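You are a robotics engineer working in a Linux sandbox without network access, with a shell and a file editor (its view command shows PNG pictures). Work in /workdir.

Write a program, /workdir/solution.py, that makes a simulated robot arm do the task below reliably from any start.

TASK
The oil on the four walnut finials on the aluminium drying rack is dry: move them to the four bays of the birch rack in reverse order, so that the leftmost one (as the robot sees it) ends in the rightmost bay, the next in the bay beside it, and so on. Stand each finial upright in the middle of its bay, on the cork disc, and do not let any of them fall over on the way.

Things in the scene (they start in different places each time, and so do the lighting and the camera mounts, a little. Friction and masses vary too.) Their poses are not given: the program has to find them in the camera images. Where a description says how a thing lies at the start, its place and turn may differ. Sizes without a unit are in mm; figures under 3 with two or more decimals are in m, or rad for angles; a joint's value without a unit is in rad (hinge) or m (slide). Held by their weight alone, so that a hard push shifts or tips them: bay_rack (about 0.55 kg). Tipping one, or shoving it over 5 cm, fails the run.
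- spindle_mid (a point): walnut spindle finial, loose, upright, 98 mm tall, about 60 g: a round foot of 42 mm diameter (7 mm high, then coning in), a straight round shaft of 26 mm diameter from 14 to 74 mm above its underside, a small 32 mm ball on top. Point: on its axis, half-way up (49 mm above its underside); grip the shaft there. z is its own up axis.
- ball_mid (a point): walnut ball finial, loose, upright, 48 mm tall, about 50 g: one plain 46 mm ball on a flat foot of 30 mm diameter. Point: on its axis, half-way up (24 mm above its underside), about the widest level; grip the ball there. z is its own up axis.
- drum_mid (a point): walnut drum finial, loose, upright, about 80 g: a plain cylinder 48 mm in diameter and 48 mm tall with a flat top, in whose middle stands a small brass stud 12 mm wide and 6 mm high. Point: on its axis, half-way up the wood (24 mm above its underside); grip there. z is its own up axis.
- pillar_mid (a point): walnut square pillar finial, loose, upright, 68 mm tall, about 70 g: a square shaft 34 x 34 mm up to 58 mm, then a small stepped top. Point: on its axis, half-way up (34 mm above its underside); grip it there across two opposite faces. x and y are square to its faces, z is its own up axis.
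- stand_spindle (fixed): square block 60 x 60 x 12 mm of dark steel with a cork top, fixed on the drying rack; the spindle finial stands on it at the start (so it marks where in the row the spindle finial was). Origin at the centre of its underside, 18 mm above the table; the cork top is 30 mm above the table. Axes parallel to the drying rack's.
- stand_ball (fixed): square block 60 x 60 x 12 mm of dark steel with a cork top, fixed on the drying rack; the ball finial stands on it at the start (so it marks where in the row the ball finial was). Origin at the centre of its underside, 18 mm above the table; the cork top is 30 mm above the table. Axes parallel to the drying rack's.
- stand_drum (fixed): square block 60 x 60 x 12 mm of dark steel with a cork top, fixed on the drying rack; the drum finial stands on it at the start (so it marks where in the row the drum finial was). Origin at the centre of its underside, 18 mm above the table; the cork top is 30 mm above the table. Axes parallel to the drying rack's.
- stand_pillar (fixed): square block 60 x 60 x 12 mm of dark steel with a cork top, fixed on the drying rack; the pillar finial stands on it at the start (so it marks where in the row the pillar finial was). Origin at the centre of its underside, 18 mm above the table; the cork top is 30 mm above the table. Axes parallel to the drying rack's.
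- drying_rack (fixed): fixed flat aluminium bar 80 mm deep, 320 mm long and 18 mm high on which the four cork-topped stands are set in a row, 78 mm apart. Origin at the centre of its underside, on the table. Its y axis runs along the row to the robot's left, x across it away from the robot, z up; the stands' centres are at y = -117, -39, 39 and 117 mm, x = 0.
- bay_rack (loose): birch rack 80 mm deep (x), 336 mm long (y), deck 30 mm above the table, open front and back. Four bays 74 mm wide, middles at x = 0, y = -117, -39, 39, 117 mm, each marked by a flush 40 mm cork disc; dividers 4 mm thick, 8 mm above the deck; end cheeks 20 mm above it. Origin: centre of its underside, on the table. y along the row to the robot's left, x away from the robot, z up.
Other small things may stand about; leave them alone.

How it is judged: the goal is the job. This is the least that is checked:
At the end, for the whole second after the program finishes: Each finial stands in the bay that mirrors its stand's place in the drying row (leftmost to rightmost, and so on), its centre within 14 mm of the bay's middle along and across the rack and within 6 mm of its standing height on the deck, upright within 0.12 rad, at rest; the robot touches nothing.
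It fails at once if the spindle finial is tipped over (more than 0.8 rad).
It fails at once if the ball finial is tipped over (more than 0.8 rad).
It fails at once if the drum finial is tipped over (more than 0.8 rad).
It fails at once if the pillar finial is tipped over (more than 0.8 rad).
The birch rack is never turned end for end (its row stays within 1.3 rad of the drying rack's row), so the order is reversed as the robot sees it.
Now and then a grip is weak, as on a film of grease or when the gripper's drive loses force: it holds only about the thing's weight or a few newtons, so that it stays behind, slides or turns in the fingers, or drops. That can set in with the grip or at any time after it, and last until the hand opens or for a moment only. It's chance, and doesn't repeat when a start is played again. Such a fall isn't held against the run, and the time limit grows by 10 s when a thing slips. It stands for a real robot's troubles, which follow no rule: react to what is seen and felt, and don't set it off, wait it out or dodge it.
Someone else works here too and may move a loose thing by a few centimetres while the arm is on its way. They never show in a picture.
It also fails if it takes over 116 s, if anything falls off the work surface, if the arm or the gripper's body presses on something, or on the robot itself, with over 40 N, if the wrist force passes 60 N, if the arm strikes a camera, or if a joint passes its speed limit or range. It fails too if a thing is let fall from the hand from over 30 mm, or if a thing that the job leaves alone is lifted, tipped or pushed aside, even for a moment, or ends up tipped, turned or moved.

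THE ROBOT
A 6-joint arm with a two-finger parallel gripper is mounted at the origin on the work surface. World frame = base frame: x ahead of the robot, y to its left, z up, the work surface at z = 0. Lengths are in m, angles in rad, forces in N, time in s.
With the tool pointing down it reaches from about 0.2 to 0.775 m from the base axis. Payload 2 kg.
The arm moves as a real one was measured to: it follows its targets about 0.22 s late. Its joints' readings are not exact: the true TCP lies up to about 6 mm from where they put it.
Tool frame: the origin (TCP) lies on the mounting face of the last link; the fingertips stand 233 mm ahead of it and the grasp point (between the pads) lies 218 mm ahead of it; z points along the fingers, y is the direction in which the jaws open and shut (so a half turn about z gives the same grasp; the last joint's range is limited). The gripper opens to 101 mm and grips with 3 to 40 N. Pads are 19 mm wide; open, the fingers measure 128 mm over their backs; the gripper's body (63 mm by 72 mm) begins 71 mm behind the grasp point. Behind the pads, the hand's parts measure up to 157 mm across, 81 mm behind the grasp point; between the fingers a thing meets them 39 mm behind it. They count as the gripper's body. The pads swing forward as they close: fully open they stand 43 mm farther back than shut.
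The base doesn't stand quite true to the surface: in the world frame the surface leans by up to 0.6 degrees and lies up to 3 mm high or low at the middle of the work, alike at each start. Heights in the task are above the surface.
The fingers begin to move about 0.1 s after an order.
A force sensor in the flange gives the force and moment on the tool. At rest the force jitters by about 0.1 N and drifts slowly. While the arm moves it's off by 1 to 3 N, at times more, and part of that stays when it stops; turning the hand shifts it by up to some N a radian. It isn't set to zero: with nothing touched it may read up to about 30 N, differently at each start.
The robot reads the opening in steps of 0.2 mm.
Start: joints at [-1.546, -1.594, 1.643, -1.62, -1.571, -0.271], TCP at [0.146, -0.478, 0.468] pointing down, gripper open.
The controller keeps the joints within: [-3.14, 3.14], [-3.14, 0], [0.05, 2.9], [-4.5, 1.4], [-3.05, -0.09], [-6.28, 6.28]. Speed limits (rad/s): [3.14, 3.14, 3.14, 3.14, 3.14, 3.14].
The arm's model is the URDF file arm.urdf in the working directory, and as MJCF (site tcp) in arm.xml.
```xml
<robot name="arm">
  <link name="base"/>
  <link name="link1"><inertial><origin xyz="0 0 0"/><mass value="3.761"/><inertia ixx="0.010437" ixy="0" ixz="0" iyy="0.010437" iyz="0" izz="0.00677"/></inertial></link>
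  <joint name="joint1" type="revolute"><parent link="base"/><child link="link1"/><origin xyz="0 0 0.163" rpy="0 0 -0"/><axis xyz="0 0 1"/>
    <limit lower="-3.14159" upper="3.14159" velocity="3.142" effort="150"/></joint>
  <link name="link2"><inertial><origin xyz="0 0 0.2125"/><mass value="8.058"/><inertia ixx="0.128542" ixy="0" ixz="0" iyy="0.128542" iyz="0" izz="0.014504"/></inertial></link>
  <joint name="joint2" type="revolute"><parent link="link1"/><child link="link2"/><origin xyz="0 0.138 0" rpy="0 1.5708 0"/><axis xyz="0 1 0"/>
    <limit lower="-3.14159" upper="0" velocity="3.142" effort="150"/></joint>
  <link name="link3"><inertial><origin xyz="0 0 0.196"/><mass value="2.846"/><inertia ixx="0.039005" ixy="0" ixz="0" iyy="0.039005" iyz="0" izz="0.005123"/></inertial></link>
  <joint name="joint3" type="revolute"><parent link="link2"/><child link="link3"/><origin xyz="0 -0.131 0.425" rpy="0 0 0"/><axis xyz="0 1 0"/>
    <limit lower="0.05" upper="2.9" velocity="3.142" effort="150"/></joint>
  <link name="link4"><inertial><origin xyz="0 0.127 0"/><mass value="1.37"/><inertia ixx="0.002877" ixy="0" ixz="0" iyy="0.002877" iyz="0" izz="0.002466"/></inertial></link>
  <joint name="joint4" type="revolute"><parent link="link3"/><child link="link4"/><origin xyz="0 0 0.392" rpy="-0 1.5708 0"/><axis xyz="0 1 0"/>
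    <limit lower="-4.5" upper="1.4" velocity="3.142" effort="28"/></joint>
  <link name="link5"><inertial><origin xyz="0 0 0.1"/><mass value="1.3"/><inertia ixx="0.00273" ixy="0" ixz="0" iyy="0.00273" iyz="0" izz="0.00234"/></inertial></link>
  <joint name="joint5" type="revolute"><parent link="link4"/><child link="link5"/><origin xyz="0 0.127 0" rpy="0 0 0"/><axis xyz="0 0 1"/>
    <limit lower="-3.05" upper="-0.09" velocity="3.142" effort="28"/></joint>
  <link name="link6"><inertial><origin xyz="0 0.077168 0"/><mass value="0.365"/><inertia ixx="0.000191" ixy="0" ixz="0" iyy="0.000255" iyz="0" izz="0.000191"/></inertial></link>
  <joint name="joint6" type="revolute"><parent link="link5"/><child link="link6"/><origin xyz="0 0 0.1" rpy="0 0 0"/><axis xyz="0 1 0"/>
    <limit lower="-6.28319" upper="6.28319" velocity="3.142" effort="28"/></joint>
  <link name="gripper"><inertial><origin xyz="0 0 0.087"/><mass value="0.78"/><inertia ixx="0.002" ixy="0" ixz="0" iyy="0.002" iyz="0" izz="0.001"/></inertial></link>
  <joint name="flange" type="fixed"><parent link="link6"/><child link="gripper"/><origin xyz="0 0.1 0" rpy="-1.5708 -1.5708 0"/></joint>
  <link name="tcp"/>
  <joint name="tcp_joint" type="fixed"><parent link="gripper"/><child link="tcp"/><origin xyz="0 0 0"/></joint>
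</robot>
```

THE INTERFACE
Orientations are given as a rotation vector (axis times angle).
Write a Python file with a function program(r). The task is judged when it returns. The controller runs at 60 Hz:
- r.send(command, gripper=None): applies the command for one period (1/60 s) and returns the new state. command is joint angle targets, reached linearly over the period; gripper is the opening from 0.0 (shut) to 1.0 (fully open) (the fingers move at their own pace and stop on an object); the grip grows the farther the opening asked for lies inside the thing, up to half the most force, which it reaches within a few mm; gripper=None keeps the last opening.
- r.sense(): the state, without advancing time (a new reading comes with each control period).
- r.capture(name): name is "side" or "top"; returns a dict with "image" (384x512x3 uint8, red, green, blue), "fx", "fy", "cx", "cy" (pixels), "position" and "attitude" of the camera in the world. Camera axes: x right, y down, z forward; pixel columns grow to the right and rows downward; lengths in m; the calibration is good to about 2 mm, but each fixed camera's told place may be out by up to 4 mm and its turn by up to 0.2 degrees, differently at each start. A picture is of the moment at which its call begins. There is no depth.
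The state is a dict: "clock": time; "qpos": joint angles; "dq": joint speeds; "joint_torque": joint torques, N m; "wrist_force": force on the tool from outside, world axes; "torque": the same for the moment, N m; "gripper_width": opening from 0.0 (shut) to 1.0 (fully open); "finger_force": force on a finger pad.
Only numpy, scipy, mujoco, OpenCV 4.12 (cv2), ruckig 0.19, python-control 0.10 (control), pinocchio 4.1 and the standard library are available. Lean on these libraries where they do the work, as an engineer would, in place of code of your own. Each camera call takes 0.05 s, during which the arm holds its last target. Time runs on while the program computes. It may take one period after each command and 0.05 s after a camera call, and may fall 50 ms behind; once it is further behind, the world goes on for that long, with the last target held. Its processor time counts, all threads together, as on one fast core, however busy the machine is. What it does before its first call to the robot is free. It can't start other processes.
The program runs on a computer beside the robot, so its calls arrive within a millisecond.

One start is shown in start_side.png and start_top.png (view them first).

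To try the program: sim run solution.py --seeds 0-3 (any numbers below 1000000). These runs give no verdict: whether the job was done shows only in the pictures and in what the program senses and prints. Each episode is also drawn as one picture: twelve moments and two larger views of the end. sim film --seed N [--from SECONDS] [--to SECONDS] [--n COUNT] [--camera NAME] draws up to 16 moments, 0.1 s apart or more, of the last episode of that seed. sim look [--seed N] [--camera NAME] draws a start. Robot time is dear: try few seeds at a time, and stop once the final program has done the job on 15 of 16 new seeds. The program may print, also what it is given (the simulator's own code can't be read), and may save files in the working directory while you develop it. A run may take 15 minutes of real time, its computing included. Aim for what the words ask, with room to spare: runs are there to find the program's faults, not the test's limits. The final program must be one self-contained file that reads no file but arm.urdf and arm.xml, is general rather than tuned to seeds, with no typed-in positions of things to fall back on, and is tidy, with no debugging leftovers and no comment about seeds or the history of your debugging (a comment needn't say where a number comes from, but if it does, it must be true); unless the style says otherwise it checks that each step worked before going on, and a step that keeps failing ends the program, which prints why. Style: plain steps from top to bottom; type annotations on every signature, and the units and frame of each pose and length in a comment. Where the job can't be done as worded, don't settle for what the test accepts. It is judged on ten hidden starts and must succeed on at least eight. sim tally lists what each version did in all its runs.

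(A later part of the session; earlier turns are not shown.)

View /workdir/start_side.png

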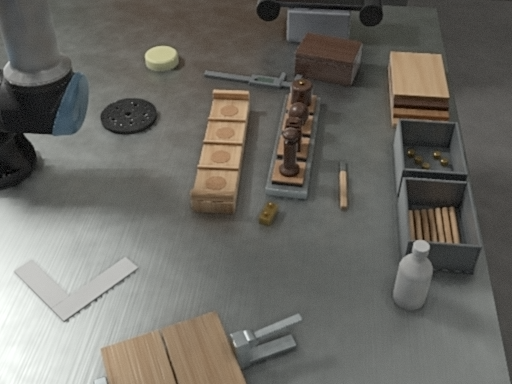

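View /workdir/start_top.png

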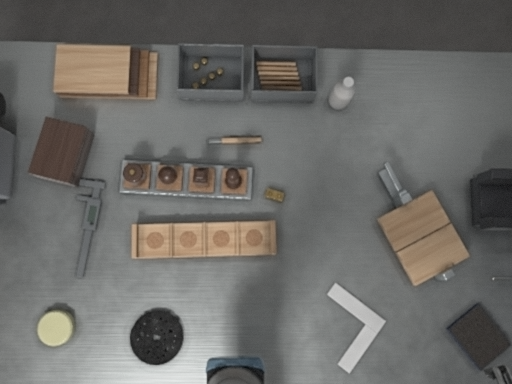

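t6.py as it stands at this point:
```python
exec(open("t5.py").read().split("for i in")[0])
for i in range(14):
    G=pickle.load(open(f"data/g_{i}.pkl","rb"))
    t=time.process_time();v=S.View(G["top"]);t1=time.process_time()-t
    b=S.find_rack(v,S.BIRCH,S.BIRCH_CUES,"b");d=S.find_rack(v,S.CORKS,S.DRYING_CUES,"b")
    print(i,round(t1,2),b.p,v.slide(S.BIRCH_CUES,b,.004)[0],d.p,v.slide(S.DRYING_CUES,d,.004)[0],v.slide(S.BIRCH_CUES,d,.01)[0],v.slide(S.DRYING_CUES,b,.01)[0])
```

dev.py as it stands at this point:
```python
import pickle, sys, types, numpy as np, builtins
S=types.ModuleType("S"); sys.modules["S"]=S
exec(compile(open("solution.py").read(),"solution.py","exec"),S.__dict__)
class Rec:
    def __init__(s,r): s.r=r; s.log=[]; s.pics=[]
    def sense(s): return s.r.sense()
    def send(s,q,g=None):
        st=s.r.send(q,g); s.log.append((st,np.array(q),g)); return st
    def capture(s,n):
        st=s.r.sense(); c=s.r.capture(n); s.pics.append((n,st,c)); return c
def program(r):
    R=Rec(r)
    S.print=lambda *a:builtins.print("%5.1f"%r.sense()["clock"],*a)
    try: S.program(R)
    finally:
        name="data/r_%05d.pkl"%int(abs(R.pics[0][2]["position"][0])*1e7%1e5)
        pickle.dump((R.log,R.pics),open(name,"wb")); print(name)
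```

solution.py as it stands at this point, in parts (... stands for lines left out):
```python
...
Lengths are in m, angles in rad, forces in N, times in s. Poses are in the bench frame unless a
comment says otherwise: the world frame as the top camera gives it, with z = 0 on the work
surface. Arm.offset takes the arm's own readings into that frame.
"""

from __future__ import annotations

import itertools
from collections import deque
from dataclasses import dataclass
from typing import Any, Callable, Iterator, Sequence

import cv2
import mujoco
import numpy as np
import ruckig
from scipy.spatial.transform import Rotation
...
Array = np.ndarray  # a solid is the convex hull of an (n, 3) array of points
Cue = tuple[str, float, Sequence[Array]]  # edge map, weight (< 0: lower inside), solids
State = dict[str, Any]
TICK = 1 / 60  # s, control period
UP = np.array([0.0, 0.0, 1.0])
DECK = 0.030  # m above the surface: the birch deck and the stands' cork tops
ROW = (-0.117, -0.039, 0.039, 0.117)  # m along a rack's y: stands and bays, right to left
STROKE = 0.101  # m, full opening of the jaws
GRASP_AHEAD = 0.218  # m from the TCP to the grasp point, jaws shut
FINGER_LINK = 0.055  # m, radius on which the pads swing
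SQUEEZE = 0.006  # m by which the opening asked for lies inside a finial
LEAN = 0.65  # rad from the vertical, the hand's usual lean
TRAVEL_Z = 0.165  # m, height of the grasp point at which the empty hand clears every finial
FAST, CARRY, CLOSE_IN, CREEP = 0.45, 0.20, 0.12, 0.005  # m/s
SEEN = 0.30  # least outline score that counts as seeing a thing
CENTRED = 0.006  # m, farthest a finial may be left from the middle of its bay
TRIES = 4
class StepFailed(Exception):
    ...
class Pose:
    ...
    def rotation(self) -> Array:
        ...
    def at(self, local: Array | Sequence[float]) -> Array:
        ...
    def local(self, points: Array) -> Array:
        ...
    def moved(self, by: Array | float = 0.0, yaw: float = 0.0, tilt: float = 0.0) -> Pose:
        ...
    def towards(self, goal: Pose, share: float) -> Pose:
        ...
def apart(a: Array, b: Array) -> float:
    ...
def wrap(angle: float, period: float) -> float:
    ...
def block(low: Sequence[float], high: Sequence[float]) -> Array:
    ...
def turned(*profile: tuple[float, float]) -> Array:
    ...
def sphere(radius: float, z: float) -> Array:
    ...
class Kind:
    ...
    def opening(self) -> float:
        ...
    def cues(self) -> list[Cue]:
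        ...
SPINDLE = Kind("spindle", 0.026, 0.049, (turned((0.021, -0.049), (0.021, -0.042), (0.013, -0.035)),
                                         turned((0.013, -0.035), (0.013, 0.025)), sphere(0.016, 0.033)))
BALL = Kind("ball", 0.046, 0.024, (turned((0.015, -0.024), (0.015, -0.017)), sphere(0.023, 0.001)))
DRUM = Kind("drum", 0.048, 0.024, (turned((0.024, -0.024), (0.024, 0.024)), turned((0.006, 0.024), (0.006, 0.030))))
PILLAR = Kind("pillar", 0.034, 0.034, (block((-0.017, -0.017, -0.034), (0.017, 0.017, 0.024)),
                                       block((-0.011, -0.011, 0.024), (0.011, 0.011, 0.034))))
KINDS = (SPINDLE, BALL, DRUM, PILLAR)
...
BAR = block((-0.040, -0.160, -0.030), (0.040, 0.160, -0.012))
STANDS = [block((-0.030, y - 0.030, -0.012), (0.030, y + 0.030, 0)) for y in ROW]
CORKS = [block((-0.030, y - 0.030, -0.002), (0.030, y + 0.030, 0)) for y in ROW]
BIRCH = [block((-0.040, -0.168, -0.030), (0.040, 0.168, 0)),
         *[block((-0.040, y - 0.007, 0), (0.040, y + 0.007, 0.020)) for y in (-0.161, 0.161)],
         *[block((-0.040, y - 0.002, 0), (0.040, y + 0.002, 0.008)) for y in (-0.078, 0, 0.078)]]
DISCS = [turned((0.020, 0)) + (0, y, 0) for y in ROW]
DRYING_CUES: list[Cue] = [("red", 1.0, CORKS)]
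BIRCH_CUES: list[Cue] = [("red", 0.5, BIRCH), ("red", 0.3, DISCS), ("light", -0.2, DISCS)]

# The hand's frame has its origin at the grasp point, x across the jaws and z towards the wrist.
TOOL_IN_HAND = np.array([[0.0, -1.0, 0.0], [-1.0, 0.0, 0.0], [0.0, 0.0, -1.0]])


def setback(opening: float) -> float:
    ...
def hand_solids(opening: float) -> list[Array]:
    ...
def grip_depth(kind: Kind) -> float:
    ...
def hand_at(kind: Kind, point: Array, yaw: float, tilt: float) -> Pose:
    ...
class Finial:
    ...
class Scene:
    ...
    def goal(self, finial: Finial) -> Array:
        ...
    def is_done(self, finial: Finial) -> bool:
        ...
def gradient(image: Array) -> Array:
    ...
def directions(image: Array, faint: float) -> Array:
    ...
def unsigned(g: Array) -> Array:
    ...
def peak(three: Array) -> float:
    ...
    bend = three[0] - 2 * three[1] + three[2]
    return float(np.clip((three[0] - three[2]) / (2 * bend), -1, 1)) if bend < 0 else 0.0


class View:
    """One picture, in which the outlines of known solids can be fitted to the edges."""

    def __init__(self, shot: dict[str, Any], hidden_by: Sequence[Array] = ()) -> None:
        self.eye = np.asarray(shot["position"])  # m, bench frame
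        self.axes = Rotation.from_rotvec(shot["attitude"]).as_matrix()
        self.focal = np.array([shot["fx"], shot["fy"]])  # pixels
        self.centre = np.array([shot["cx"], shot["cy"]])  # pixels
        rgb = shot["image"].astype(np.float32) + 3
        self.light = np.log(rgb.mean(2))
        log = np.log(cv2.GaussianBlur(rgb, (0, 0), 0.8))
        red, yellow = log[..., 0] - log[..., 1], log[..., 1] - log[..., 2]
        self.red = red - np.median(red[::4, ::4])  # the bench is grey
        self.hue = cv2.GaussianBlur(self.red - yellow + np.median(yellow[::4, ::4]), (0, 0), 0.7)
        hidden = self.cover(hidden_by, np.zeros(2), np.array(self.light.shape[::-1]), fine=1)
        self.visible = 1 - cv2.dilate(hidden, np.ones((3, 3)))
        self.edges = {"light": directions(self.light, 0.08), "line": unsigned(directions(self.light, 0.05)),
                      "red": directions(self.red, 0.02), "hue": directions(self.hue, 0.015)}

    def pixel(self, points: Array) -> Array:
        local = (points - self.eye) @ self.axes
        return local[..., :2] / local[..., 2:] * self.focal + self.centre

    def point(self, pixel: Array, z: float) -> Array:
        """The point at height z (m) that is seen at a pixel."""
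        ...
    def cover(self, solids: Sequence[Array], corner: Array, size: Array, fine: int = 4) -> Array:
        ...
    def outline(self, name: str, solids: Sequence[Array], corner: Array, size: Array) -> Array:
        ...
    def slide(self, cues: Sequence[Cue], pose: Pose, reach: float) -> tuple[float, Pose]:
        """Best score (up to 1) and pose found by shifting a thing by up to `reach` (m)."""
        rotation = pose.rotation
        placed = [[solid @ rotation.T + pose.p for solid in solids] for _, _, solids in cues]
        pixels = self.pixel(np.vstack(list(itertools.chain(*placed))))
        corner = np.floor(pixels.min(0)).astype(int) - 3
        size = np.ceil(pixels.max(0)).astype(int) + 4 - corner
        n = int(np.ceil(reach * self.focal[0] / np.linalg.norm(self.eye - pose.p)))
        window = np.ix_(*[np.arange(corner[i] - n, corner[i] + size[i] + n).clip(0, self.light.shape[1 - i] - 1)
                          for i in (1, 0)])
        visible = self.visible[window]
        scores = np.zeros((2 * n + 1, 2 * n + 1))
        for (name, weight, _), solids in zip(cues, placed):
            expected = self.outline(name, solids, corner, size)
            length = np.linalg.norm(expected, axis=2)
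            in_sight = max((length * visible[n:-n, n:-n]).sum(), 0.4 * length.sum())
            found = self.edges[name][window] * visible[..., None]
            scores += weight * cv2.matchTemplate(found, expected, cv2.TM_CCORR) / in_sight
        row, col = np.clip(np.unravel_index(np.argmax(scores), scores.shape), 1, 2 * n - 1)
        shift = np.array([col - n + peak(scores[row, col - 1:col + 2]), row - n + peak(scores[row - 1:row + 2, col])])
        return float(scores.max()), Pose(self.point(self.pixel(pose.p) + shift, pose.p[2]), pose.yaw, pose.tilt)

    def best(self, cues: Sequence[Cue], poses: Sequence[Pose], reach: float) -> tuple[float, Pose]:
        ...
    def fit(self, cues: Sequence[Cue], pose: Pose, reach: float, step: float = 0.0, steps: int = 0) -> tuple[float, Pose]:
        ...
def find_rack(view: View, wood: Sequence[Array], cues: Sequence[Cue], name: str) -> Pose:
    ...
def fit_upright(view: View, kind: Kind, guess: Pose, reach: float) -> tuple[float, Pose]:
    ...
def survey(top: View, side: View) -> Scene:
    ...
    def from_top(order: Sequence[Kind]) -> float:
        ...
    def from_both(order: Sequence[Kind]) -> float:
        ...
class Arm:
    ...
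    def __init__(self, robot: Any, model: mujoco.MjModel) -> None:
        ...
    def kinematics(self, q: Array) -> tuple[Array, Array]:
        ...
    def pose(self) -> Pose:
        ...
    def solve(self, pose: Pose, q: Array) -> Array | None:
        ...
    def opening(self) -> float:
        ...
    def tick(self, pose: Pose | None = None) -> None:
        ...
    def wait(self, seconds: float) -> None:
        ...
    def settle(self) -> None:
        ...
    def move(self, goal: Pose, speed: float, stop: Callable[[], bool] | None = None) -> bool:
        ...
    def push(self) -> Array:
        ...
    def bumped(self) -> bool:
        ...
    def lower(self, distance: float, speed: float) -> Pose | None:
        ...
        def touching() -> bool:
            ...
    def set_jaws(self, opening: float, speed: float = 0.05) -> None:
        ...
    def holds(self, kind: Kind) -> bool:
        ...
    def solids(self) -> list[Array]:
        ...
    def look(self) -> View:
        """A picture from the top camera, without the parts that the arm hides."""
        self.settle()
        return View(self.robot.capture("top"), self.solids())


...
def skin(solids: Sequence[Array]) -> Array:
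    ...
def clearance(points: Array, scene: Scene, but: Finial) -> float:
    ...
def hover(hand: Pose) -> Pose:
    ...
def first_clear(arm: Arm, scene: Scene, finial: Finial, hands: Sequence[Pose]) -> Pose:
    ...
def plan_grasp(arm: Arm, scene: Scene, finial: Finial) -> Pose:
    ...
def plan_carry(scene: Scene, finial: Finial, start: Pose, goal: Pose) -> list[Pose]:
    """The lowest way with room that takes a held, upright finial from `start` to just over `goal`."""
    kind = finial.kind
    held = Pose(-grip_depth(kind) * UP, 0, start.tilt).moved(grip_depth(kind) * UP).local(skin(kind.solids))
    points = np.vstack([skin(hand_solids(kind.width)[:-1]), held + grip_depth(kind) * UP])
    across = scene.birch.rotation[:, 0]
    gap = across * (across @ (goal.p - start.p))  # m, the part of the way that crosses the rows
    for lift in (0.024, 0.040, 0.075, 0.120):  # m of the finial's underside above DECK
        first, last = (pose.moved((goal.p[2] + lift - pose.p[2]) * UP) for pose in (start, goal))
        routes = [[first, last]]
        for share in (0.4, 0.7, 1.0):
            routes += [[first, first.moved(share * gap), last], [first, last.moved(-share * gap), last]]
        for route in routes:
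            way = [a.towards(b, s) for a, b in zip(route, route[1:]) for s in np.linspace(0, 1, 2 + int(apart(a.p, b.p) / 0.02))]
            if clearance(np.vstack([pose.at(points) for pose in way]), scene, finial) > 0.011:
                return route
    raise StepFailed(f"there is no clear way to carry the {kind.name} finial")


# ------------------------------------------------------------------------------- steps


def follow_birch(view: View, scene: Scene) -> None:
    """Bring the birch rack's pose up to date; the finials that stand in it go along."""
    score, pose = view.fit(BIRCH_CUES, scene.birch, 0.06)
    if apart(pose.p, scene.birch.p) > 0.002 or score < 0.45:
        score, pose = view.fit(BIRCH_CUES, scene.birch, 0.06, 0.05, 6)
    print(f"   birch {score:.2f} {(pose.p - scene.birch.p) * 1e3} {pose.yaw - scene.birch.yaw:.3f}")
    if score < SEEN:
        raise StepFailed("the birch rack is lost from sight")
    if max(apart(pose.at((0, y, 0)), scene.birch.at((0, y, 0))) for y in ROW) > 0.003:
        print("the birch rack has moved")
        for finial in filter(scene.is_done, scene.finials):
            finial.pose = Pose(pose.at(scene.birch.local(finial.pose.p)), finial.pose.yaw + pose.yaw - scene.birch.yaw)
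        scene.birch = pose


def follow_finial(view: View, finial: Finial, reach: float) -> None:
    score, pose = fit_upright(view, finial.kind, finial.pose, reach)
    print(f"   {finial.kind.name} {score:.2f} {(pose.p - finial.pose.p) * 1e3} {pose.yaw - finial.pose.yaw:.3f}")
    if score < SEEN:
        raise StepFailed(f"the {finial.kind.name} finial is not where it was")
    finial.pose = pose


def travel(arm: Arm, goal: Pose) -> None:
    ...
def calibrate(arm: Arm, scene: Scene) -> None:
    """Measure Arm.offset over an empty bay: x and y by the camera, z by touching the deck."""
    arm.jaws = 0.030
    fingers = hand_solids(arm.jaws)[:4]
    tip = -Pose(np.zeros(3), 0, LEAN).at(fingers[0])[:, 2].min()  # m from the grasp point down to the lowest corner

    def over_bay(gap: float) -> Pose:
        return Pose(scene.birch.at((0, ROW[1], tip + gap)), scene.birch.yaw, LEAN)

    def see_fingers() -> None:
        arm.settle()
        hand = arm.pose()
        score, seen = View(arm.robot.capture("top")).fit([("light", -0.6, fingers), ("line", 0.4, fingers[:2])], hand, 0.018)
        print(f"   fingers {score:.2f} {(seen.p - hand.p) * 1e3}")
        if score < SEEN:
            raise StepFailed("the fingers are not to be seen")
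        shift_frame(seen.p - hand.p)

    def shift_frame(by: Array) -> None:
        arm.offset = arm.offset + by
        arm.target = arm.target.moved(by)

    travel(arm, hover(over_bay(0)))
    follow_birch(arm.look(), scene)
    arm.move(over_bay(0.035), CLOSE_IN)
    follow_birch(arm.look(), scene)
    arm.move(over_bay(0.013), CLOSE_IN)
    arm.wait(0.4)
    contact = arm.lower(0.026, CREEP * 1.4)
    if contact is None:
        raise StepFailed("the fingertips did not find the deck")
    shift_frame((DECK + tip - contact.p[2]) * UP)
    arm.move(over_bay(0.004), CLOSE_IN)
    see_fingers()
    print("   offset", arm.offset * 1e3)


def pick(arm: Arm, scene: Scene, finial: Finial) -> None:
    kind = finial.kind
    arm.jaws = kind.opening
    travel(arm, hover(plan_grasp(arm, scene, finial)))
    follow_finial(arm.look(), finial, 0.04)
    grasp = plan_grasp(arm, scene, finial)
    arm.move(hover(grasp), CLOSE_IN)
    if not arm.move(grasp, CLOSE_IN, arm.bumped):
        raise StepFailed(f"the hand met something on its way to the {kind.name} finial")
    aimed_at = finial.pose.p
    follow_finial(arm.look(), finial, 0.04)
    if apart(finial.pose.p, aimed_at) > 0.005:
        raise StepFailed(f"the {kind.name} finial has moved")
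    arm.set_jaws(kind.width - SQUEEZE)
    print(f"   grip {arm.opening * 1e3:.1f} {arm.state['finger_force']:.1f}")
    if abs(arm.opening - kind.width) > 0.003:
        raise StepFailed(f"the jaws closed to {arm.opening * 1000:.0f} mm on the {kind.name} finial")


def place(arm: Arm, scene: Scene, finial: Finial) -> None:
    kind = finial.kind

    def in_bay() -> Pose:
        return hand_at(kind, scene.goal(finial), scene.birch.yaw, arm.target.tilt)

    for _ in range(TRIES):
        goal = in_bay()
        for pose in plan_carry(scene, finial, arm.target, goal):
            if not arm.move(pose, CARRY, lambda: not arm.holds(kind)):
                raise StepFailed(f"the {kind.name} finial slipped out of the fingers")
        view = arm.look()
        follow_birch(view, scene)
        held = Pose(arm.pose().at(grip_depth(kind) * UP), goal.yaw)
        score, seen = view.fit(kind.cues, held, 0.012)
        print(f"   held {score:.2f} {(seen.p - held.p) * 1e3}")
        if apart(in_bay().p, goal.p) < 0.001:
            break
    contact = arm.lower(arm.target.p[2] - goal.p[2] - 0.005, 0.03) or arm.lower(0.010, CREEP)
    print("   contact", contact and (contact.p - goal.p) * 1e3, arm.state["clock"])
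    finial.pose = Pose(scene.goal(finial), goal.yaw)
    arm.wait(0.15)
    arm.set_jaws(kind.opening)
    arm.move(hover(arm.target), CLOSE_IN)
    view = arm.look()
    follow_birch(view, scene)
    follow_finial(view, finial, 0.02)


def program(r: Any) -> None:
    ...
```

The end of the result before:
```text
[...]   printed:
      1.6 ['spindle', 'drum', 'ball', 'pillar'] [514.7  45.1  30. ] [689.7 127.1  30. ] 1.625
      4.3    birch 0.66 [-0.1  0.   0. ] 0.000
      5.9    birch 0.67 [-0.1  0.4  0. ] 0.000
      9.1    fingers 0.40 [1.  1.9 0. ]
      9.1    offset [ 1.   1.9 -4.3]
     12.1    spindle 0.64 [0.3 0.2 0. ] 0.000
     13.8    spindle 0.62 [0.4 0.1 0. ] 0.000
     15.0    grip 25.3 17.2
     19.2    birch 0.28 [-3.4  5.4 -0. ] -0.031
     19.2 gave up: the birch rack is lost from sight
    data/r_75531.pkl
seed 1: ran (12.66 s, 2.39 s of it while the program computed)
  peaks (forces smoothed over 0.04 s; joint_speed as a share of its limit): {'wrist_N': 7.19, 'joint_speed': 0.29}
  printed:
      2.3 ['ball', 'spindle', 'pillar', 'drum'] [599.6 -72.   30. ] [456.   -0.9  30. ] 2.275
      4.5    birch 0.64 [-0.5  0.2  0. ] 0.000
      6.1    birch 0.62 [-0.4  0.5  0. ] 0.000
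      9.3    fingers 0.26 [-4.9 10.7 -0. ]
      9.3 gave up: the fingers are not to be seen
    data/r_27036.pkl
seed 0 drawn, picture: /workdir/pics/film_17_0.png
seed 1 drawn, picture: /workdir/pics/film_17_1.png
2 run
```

```bash
cd /workdir; cat > show.py <<'E'
import solution as S, pickle, numpy as np,sys,mujoco,cv2
class R:
    def __init__(s,st): s.st=st
    def sense(s): return s.st
M=mujoco.MjModel.from_xml_path("arm.xml")
def crop(c,centre,half=(75,55),z=4,items=(),mask=None):
    v=S.View(c); u,w=v.pixel(centre).astype(int); o=np.array([u-half[0],w-half[1]])
    pad=lambda a:np.pad(a,((200,200),(200,200),(0,0)))[o[1]+200:o[1]+200+2*half[1],o[0]+200:o[0]+200+2*half[0]]
    im=cv2.resize((255*(pad(c["image"])/255.)**.75).astype(np.uint8),None,fx=z,fy=z,interpolation=cv2.INTER_CUBIC)
    if mask is not None:
        m=cv2.resize(pad(mask[...,None]),None,fx=z,fy=z,interpolation=cv2.INTER_NEAREST); im[(cv2.dilate(m,None)-m)>0]=(255,0,0)
    for s in items: cv2.polylines(im,[cv2.convexHull(((v.pixel(s)-o+.5)*z-.5).round().astype(np.int32))],True,(0,255,0),1)
    return np.ascontiguousarray(im[...,::-1])
def grid(ims,n,f="m.png"):
    ims=ims+[ims[0]*0]*(-len(ims)%n); cv2.imwrite(f,np.vstack([np.hstack(ims[i:i+n]) for i in range(0,len(ims),n)]))
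if __name__=="__main__":
    ims=[]
    for a in sys.argv[1:]:
        n,t0,t1=(a.split(":")+["1","999"])[:3] if a.count(":")!=2 else a.split(":")
        log,pics=pickle.load(open(f"data/r_{n}.pkl","rb"))
        for cam,st,c in pics:
            if float(t0)<=st["clock"]<=float(t1):
                arm=S.Arm(R(st),M); im=crop(c,arm.pose().p,mask=S.View(c,arm.solids()).visible if cam=="top" else None)
                cv2.putText(im,"%s %.1f"%(n,st["clock"]),(5,20),0,.7,(0,255,255),2); ims.append(im)
    grid(ims,3)
E
python3 show.py 75531:1:20 27036:1:10
```

View /workdir/m.png

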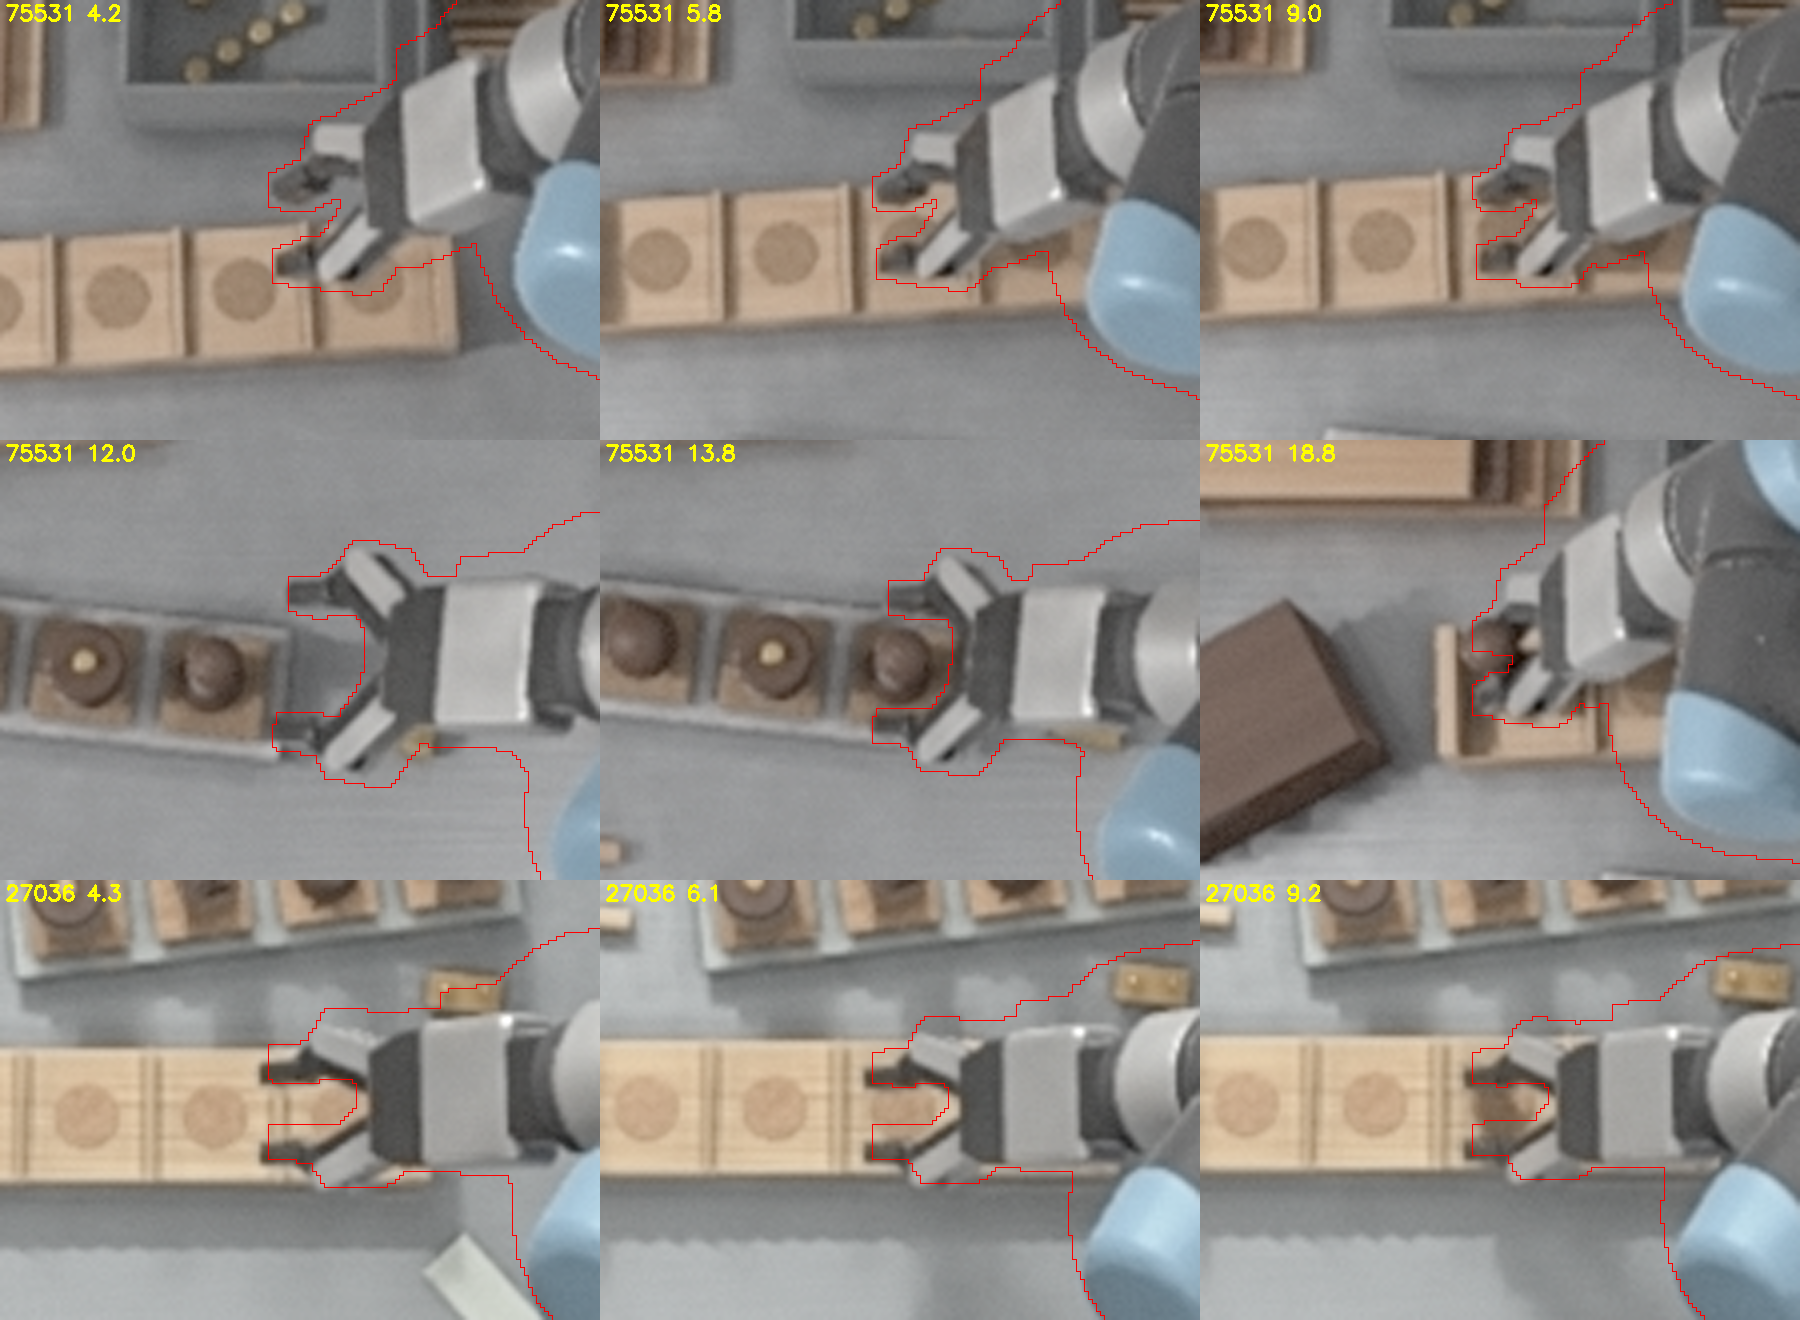

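```bash
cd /workdir; python3 - <<'E'
s=open("solution.py").read()
s=s.replace('''    def __init__(self, shot: dict[str, Any], hidden_by: Sequence[Array] = ()) -> None:''','''    def __init__(self, shot: dict[str, Any]) -> None:''')
s=s.replace('''        hidden = self.cover(hidden_by, np.zeros(2), np.array(self.light.shape[::-1]), fine=1)
        self.visible = 1 - cv2.dilate(hidden, np.ones((3, 3)))
''','''        self.visible = np.ones_like(self.light)
''')
s=s.replace('''    def pixel(self, points''','''    def without(self, solids: Sequence[Array]) -> View:
        """The same picture with whatever these solids (m, bench frame) hide left out."""
        view = copy.copy(self)
        hidden = self.cover(solids, np.zeros(2), np.array(self.light.shape[::-1]), fine=1)
        view.visible = self.visible * (1 - cv2.dilate(hidden, None))
        return view

    def pixel(self, points''')
s=s.replace("import itertools\n","import copy\nimport itertools\n")
s=s.replace('''        scores = np.zeros((2 * n + 1, 2 * n + 1))
''','''        scores, in_sight = np.zeros((2 * n + 1, 2 * n + 1)), 0.0
''')
s=s.replace('''            in_sight = max((length * visible[n:-n, n:-n]).sum(), 0.4 * length.sum())
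''','''            in_sight += abs(weight) * (length * visible[n:-n, n:-n]).sum() / length.sum()
''')
s=s.replace('''cv2.TM_CCORR) / in_sight
''','''cv2.TM_CCORR) / length.sum()
        scores /= max(in_sight, 0.25)
''')
s=s.replace('View(self.robot.capture("top"), self.solids())','View(self.robot.capture("top")).without(self.solids())')
open("solution.py","w").write(s)
E
sed -i 's/S.View(c,arm.solids())/S.View(c).without(arm.solids())/' show.py
cat > t7.py <<'E'
from show import *
np.set_printoptions(precision=1,suppress=True)
ims=[]
for n in ("75531","27036"):
    log,pics=pickle.load(open(f"data/r_{n}.pkl","rb"))
    for cam,st,c in pics[2:5]:
        arm=S.Arm(R(st),M); h=arm.pose(); H=S.hand_solids(arm.opening); v=S.View(c)
        if st["clock"]>8: h=h.moved(np.array([0,0,-.004]))
        out=[]
        for cues in ([("light",-1,H[:2])],[("light",-.6,H[:4]),("line",.4,H[:2])],[("red",-1,H[:6])],[("light",-.6,H[:2]),("red",-.4,H[:6])]):
            s,p=v.fit(cues,h,.018); 
            s2,p2=v.without([p.at(x) for x in H[2:]]).fit(cues,p,.006)
            out.append("%.2f %s %.2f %s|"%(s,(p.p-h.p)[:2]*1e3,s2,(p2.p-h.p)[:2]*1e3))
        print(n,*out); ims.append(crop(c,h.p,(30,22),10,[p.at(x) for x in H[:6]]))
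grid(ims,3)
log,pics=pickle.load(open(f"data/r_75531.pkl","rb"))
B=S.find_rack(S.View(pics[0][2]),S.BIRCH,S.BIRCH_CUES,"")
cam,st,c=pics[7];arm=S.Arm(R(st),M); v=S.View(c).without(arm.solids()+[arm.pose().p+s for s in S.SPINDLE.solids])
for r in (.002,.01,.06):
    s,p=v.fit(S.BIRCH_CUES,B,r); print(s,(p.p-B.p)*1e3)
E
python3 t7.py
```

View /workdir/m.png

```text
75531 0.58 [1.7 1.8] 0.80 [0.9 1.6]| 0.34 [1.  1.4] 0.75 [0.8 1.8]| 0.19 [-9.2  9.5] 0.28 [-11.3   3.3]| 0.36 [1.5 1.8] 0.56 [0.5 1.5]|
75531 0.59 [0.7 2.2] 0.83 [-0.1  1.3]| 0.44 [0.1 0.9] 0.82 [-0.2  1.4]| 0.26 [ 6.6 -2.9] 0.37 [ 1.8 -5.2]| 0.42 [0.8 2. ] 0.61 [-0.5  1.3]|
75531 0.62 [0.7 3.6] 0.80 [-0.1  3.3]| 0.40 [0.9 1.9] 0.77 [0.3 2.8]| 0.30 [ 6.4 -3.1] 0.33 [ 1.5 -4.5]| 0.45 [0.8 3.4] 0.56 [-0.5  3.2]|
27036 0.73 [-5.4  8.4] 0.88 [-5.7  9.4]| 0.38 [-5.4  9.4] 0.86 [-5.8  9.5]| 0.21 [0.8 3.5] 0.27 [-0.9  2.1]| 0.45 [-5.4  8.7] 0.62 [-5.9  9.8]|
27036 0.76 [-5.7  8.9] 0.86 [-6.1  9.8]| 0.36 [-6.  10.2] 0.84 [-6.5 10.2]| 0.20 [0.4 3.7] 0.32 [-0.9  2.5]| 0.46 [-5.5  9.1] 0.60 [-6.  10.1]|
27036 0.69 [-5.1  9.4] 0.80 [-5.2 10.4]| 0.26 [-4.9 10.4] 0.74 [-5.3  9.8]| 0.16 [0.4 3.8] 0.31 [-1.2  2.5]| 0.43 [-5.   9.1] 0.57 [-5.  10.2]|
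0.38171942718327045 [-0.6 -0.   0. ]
0.4055354306474328 [-0.   5.1  0. ]
0.4055354306474328 [-0.   5.1  0. ]
```

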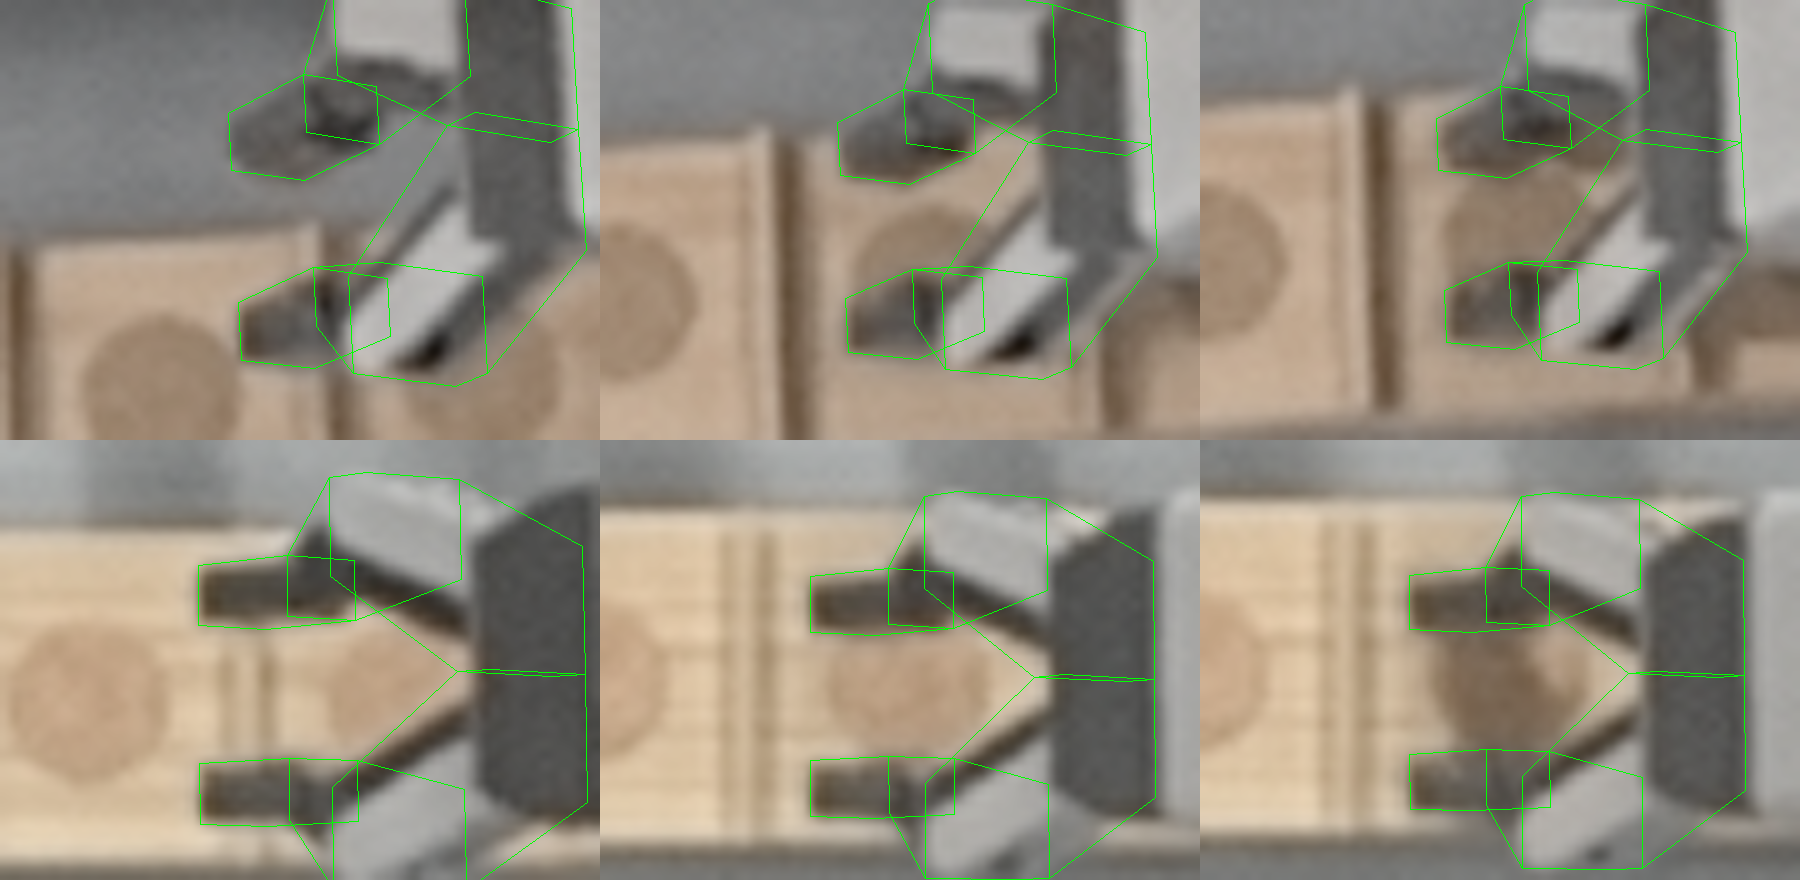

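```bash
cd /workdir; python3 - <<'E'
s=open("solution.py").read()
def rep(a,b):
    global s
    assert a in s,a
    s=s.replace(a,b)
def span(a,b,new):
    global s
    i=s.index(a); j=s.index(b,i); s=s[:i]+new+s[j:]
rep('''[("red", 0.5, BIRCH), ("red", 0.3, DISCS), ("light", -0.2, DISCS)]''','''[("red", 0.4, BIRCH), ("line", 0.2, BIRCH[1:]), ("red", 0.2, DISCS), ("light", -0.2, DISCS)]''')
span("def follow_birch","def follow_finial",'''def follow_birch(view: View, scene: Scene) -> bool:
    """Bring the birch rack's pose up to date, and tell whether it has moved."""
    view = view.without([f.pose.at(solid) for f in scene.finials for solid in f.kind.solids])
    unmoved = view.slide(BIRCH_CUES, scene.birch, 0.002)[0]
    score, pose = view.slide(BIRCH_CUES, scene.birch, 0.06)
    print(f"   birch {unmoved:.2f} {score:.2f} {(pose.p - scene.birch.p) * 1e3}")
    if unmoved > max(score - 0.05, 0.42):
        return False
    score, pose = view.fit(BIRCH_CUES, scene.birch, 0.06, 0.06, 5)
    print(f"   birch {score:.2f} {(pose.p - scene.birch.p) * 1e3} {pose.yaw - scene.birch.yaw:.3f}")
    if score < max(unmoved + 0.08, SEEN):
        return False
    print("the birch rack has moved")
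    for finial in filter(scene.is_done, scene.finials):
        finial.pose = Pose(pose.at(scene.birch.local(finial.pose.p)), finial.pose.yaw + pose.yaw - scene.birch.yaw)
    scene.birch = pose
    return True


def see_fingers(arm: Arm) -> tuple[float, Array]:
    """Outline score of the pads, and how far (m) they are seen from where the arm has them."""
    arm.settle()
    view, hand, solids = View(arm.robot.capture("top")), arm.pose(), hand_solids(arm.opening)
    cues = [("light", -1.0, solids[:2])]
    seen = view.fit(cues, hand, 0.018)[1]
    score, seen = view.without([seen.at(solid) for solid in solids[2:]]).fit(cues, seen, 0.004)
    print(f"   fingers {score:.2f} {(seen.p - hand.p) * 1e3}")
    return score, seen.p - hand.p


''')
span("    def see_fingers() -> None:","    def shift_frame","")
rep('''    arm.move(over_bay(0.004), CLOSE_IN)
    see_fingers()
''','''    arm.move(over_bay(0.025), CLOSE_IN)
    score, error = see_fingers(arm)
    if score < 0.5:
        raise StepFailed("the fingers are not to be seen")
    shift_frame(error)
''')
rep("(0.024, 0.040, 0.075, 0.120)","(0.045, 0.075, 0.120)")
rep('''    follow_finial(arm.look(), finial, 0.04)
    grasp =''','''    follow_finial(arm.look(), finial, 0.04)
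    see_fingers(arm)
    grasp =''')
rep('''        view = arm.look()
        follow_birch(view, scene)
        held = Pose(arm.pose().at(grip_depth(kind) * UP), goal.yaw)
''','''        view = arm.look()
        arm.robot.capture("side")
        finial.pose = held = Pose(arm.pose().at(grip_depth(kind) * UP), goal.yaw)
        follow_birch(view, scene)
''')
rep('''    follow_finial(view, finial, 0.02)
''','''    follow_finial(view, finial, 0.02)
    see_fingers(arm)
''')
open("solution.py","w").write(s)
E
python3 t7.py | tail -3; python3 t6.py | cut -c1-70;  sim run dev.py --seeds 0-3
```

```text
0.41865288000553846 [-0.4  2.8  0. ]
0.41340976511128247 [-0.4  2.9  0. ]
0.41340976511128247 [-0.4  2.9  0. ]
0 0.13 [ 0.456 -0.001  0.03 ] 0.6060685910500776 [ 0.6   -0.072  0.03 
1 0.02 [0.69  0.127 0.03 ] 0.660275787115097 [0.515 0.045 0.03 ] 0.830
2 0.02 [0.423 0.001 0.03 ] 0.6414266973733902 [0.695 0.032 0.03 ] 0.82
3 0.02 [ 0.454 -0.063  0.03 ] 0.5217093676328659 [ 0.567 -0.098  0.03 
4 0.02 [ 0.68  -0.027  0.03 ] 0.656212829053402 [ 0.547 -0.089  0.03 ]
5 0.02 [ 0.673 -0.137  0.03 ] 0.6494644805788994 [ 0.514 -0.098  0.03 
6 0.02 [0.432 0.034 0.03 ] 0.6549655088823427 [0.581 0.004 0.03 ] 0.84
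7 0.02 [0.707 0.093 0.03 ] 0.5453245138735159 [0.527 0.055 0.03 ] 0.76
8 0.02 [ 0.636 -0.049  0.03 ] 0.624088958014374 [0.423 0.036 0.03 ] 0.
9 0.02 [ 0.436 -0.085  0.03 ] 0.547471709549427 [0.638 0.012 0.03 ] 0.
10 0.02 [0.654 0.057 0.03 ] 0.5562231101127731 [0.453 0.028 0.03 ] 0.7
11 0.02 [0.705 0.031 0.03 ] 0.6842646300792694 [ 0.478 -0.012  0.03 ] 
12 0.02 [ 0.508 -0.041  0.03 ] 0.5630046837031841 [0.644 0.043 0.03 ] 
13 0.02 [ 0.443 -0.039  0.03 ] 0.5911018401384354 [ 0.565 -0.004  0.03
seed 0: ran (46.08 s, 1.55 s of it while the program computed)
  peaks (forces smoothed over 0.04 s; joint_speed as a share of its limit): {'wrist_N': 4.94, 'joint_speed': 0.34}
  printed:
      1.1 ['spindle', 'drum', 'ball', 'pillar'] [514.7  45.1  30. ] [689.7 126.9  30. ] 1.0833
      3.9    birch 0.66 0.66 [-0.1  0.1  0. ]
      5.5    birch 0.67 0.67 [-0.2  0.2  0. ]
      9.1    fingers 0.81 [1.2 2.2 0. ]
      9.1    offset [ 1.2  2.2 -4.4]
     11.9    spindle 0.66 [0.4 0.1 0. ] 0.000
     12.0    fingers 0.67 [ 0.3  0.5 -0. ]
     13.7    spindle 0.62 [0.5 0.2 0. ] 0.000
     14.9    grip 25.3 17.2
     18.9    birch 0.43 0.43 [-0.7  2.7  0. ]
     18.9    held 0.45 [-7.6 -2.6  0. ]
     22.1    contact [0.  0.  0.3] 22.125
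     25.2    birch 0.61 0.61 [-0.1  3.1  0. ]
     25.2    spindle 0.50 [-0.2 -2.1 -0. ] 0.000
     25.3    fingers 0.23 [ 4.5 14.3  0. ]
     26.9    drum 0.64 [-0.3 -0.6  0. ] 0.000
     26.9    fingers 0.77 [-0.2  0.9  0. ]
     29.0    drum 0.63 [ 0.2 -0.1  0. ] 0.000
     29.9    grip 47.6 18.4
     33.3    birch 0.70 0.70 [0.3 2.5 0. ]
     33.3    held 0.73 [-0.7 -0.6  0. ]
     36.4    contact [0.  0.  0.7] 36.3917
     39.2    birch 0.70 0.70 [0.1 2.1 0. ]
     39.2    drum 0.65 [-1.5 -1.4  0. ] 0.000
     39.2    fingers 0.29 [3.6 6.3 0. ]
     40.6    ball 0.60 [-0.2 -0.4  0. ] 0.000
     40.7    fingers 0.72 [-0.3  0.6  0. ]
     42.6    ball 0.46 [2.9 7.8 0. ] 0.000
     42.6 gave up: the ball finial has moved
    data/r_75531.pkl
seed 1: ran (65.22 s, 2.13 s of it while the program computed)
  peaks (forces smoothed over 0.04 s; joint_speed as a share of its limit): {'wrist_N': 7.19, 'joint_speed': 0.51}
  printed:
      1.2 ['ball', 'spindle', 'pillar', 'drum'] [599.6 -72.   30. ] [456.2  -0.8  30. ] 1.25
      3.4    birch 0.56 0.56 [-0.4 -0.1  0. ]
      5.0    birch 0.56 0.56 [-0.5  0.4  0. ]
      8.6    fingers 0.87 [-5.9  9.7  0. ]
      8.6    offset [-5.9  9.7 -4.8]
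     11.4    ball 0.71 [0.2 0.2 0. ] 0.000
     11.4    fingers 0.85 [ 1.5 -1.  -0. ]
     13.4    ball 0.65 [ 0.2 -0.5  0. ] 0.000
     14.3    grip 44.5 18.5
     18.4    birch 0.34 0.34 [-1.5  0.9  0. ]
     18.9    birch 0.35 [-4.   1.9  0. ] -0.023
     18.9    held 0.86 [-1.  -3.3  0. ]
     21.9    contact [-0.   0.   1.4] 21.8583
     24.7    birch 0.51 0.51 [-1.3 -1.6  0. ]
     24.7    ball 0.81 [-1.1 -1.9  0. ] 0.000
     24.8    fingers 0.70 [-1.  -1.6 -0. ]
     26.4    spindle 0.66 [ 0.1 -0.1  0. ] 0.000
     26.4    fingers 0.90 [ 1.2 -1.1  0. ]
     28.1    spindle 0.65 [-0.1  0.1  0. ] 0.000
     29.2    grip 25.1 17.8
     32.5    birch 0.63 0.63 [-1.5  3.7  0. ]
     32.5    held 0.39 [10.1  3.3  0. ]
     35.6    contact [-0.  0.  1.] 35.5667
     38.3    birch 0.62 0.62 [-1.9  0.6  0. ]
     38.3    spindle 0.76 [-1.3 -0.4 -0. ] 0.000
     38.4    fingers 0.84 [-0.2 -1.2  0. ]
     39.8    pillar 0.56 [-0.3  0.   0. ] 0.000
     39.9    fingers 0.90 [ 1.2 -2.   0. ]
     41.9    pillar 0.50 [0.9 0.1 0. ] 0.020
     42.9    grip 33.7 19.2
     45.2    birch 0.62 0.63 [-1.6  4.3  0. ]
     45.2    held 0.70 [1.2 2.3 0. ]
     47.6    contact [-0.  -0.   4.2] 47.5833
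     50.3    birch 0.62 0.62 [-1.4  0.1  0. ]
     50.4    pillar 0.66 [0.7 0.3 0. ] 0.020
     50.4    fingers 0.86 [ 0.7 -1.3  0. ]
     51.7    drum 0.68 [0.  0.1 0. ] 0.000
     51.8    fingers 0.84 [ 0.2 -0.1 -0. ]
     53.7    drum 0.68 [ 0.2 -0.1  0. ] 0.000
     54.6    grip 47.3 19.0
     57.9    birch 0.62 0.63 [-1.4  4.3  0. ]
     57.9    held 0.79 [1.1 1.5 0. ]
     61.0    contact [-0.   0.   0.5] 61.0167
     63.8    birch 0.63 0.63 [-0.1  0.2  0. ]
     63.8    drum 0.80 [0.2 1.4 0. ] 0.000
     63.9    fingers 0.81 [ 0.8 -0.6 -0. ]
    data/r_27036.pkl
seed 2: ran (67.95 s, 2.85 s of it while the program computed)
  peaks (forces smoothed over 0.04 s; joint_speed as a share of its limit): {'wrist_N': 5.77, 'joint_speed': 0.35}; upsets: ['bay_rack was moved 19 mm at 3.5 s']
  printed:
      1.8 ['drum', 'spindle', 'pillar', 'ball'] [547.1 -88.7  30. ] [680.2 -26.6  30. ] 1.75
      4.2    birch 0.12 0.57 [16.5 -8.9  0. ]
      4.7    birch 0.64 [16.4 -8.8  0. ] -0.007
      4.7 the birch rack has moved
      6.2    birch 0.63 0.63 [-0.2  0.6  0. ]
      9.9    fingers 0.87 [3. 3. 0.]
      9.9    offset [ 3.   3.  -4.2]
     12.6    drum 0.67 [-0.3 -0.3  0. ] 0.000
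     12.7    fingers 0.77 [ 0.9 -1.4  0. ]
     14.7    drum 0.65 [ 0.3 -0.4  0. ] 0.000
     15.6    grip 47.3 19.2
     19.7    birch 0.59 0.59 [-1.   3.6  0. ]
     19.7    held 0.66 [-1.1  0.4  0. ]
     22.9    contact [-0.  -0.   0.2] 22.8667
     25.7    birch 0.65 0.65 [-0.3  1.   0. ]
     25.7    drum 0.62 [-1.9 -1.   0. ] 0.000
     25.8    fingers 0.32 [ 1.8 12.9  0. ]
     27.4    spindle 0.69 [ 0.1 -0.  -0. ] 0.000
     27.5    fingers 0.68 [ 0.5 -1.8  0. ]
     29.2    spindle 0.65 [0.7 0.1 0. ] 0.000
     30.3    grip 25.3 17.3
     33.5    birch 0.66 0.66 [-0.1  2.3  0. ]
     33.5    held 0.39 [-7.8  3.6  0. ]
     36.8    contact [-0.  0.  0.] 36.7583
     39.6    birch 0.65 0.65 [0.2 1.  0. ]
     39.6    spindle 0.63 [-0.4  0.2 -0. ] 0.000
     39.6    fingers 0.70 [ 0.6 -1.8  0. ]
     41.0    pillar 0.51 [-0.3  0.4 -0. ] -0.020
     41.1    fingers 0.63 [-0.3 -2.2 -0. ]
     43.2    pillar 0.46 [0.4 0.  0. ] 0.000
     44.2    grip 33.7 18.8
     46.5    birch 0.64 0.64 [0.2 1.9 0. ]
     46.5    held 0.52 [-4.6  2.6  0. ]
     49.8    contact [-0.   0.  -0.1] 49.8
     52.5    birch 0.66 0.66 [0.6 1.2 0. ]
     52.6    pillar 0.57 [-1.5  0.8  0. ] 0.040
     52.7    fingers 0.78 [ 0.2 -0.5  0. ]
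     54.0    ball 0.67 [ 0.3  0.7 -0. ] 0.000
     54.1    fingers 0.57 [-0.6 -0.7 -0. ]
     56.1    ball 0.74 [-0.1 -0.8  0. ] 0.000
     57.0    grip 44.5 18.1
     60.3    birch 0.66 0.66 [0.4 2.1 0. ]
     60.3    held 0.59 [-3.3  0.1  0. ]
     63.6    contact [-0.   0.  -0.2] 63.5917
     66.4    birch 0.65 0.65 [-0.2 -4.4  0. ]
     66.4    ball 0.67 [-0.9  0.6  0. ] 0.000
     66.5    fingers 0.65 [ 1.8 -0.5 -0. ]
    data/r_24042.pkl
seed 3: ran (68.78 s, 3.12 s of it while the program computed)
  peaks (forces smoothed over 0.04 s; joint_speed as a share of its limit): {'wrist_N': 7.3, 'joint_speed': 0.53}; upsets: ['bay_rack was moved 25 mm at 2.5 s']
  printed:
      1.3 ['spindle', 'pillar', 'ball', 'drum'] [694.5  31.9  30. ] [422.5   0.7  30. ] 1.3333
      3.5    birch 0.07 0.70 [-13.   21.8   0. ]
      4.0    birch 0.63 [-13.   21.8   0. ] 0.000
      4.0 the birch rack has moved
      5.7    birch 0.62 0.62 [0.2 0.1 0. ]
      9.2    fingers 0.84 [-2.8  1.4 -0. ]
      9.2    offset [-2.8  1.4 -5.2]
     12.1    spindle 0.60 [ 0.1 -0.1  0. ] 0.000
     12.2    fingers 0.60 [ 3.9 -4.9 -0. ]
     13.9    spindle 0.51 [-0.1  0.6  0. ] 0.000
     15.0    grip 25.1 17.7
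     19.0    birch 0.30 0.30 [0.  3.4 0. ]
     19.4    birch 0.30 [7.1 3.4 0. ] 0.045
     19.4    held 0.46 [ 0.2  8.1 -0. ]
     22.3    contact [-0.  -0.   1.9] 22.3083
     25.1    birch 0.42 0.42 [-1.7 -9.8  0. ]
     25.5    birch 0.44 [-23.7  -1.    0. ] -0.150
     25.5    spindle 0.63 [-0.4  0.3 -0. ] 0.000
     25.6    fingers 0.81 [ 0.1 -1.   0. ]
     27.3    pillar 0.51 [ 0.1 -0.2  0. ] 0.000
     27.4    fingers 0.50 [ 4.1 -3.3  0. ]
     29.3    pillar 0.46 [-0.6  0.2  0. ] 0.000
     30.3    grip 33.9 18.5
     33.3    birch 0.57 0.57 [-0.2  1.9  0. ]
     33.3    held 0.45 [0.  5.6 0. ]
     36.3    contact [-0.   0.   1.6] 36.2917
     39.0    birch 0.59 0.59 [-0.9 -1.7  0. ]
     39.1    pillar 0.65 [0.4 2.7 0. ] -0.080
     39.2    fingers 0.79 [ 0.5 -0.7  0. ]
     40.8    ball 0.58 [0.  0.5 0. ] 0.000
     40.8    fingers 0.34 [17.3 25.1 -0. ]
     42.8    ball 0.55 [ 0.2 -1.1  0. ] 0.000
     43.7    grip 44.5 18.5
     46.8    birch 0.59 0.59 [-1.6 -3.1  0. ]
     46.8    held 0.52 [-1.7  4.   0. ]
     49.8    contact [-0.   0.   1.2] 49.8333
     52.6    birch 0.59 0.59 [-0.4 -2.1  0. ]
     52.6    ball 0.69 [0.3 0.1 0. ] 0.000
     52.7    fingers 0.83 [ 0.6 -1.   0. ]
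     54.4    drum 0.69 [-0.1  0.1  0. ] 0.000
     54.4    fingers 0.35 [19.5 19.4 -0. ]
     56.4    drum 0.73 [-0.2 -0.4  0. ] 0.000
     57.3    grip 47.4 19.2
     61.4    birch 0.59 0.61 [ 0.3 -4.5  0. ]
     61.4    held 0.75 [ 1.2  2.2 -0. ]
     64.5    contact [0.  0.  0.8] 64.55
     67.3    birch 0.59 0.61 [ 0.6 -4.1  0. ]
     67.3    drum 0.75 [1.  3.6 0. ] 0.000
     67.4    fingers 0.77 [ 1.6 -0.9 -0. ]
    data/r_56769.pkl
seed 0 drawn, picture: /workdir/pics/film_21_0.png
seed 1 drawn, picture: /workdir/pics/film_21_1.png
seed 2 drawn, picture: /workdir/pics/film_21_2.png
seed 3 drawn, picture: /workdir/pics/film_21_3.png
4 run
```

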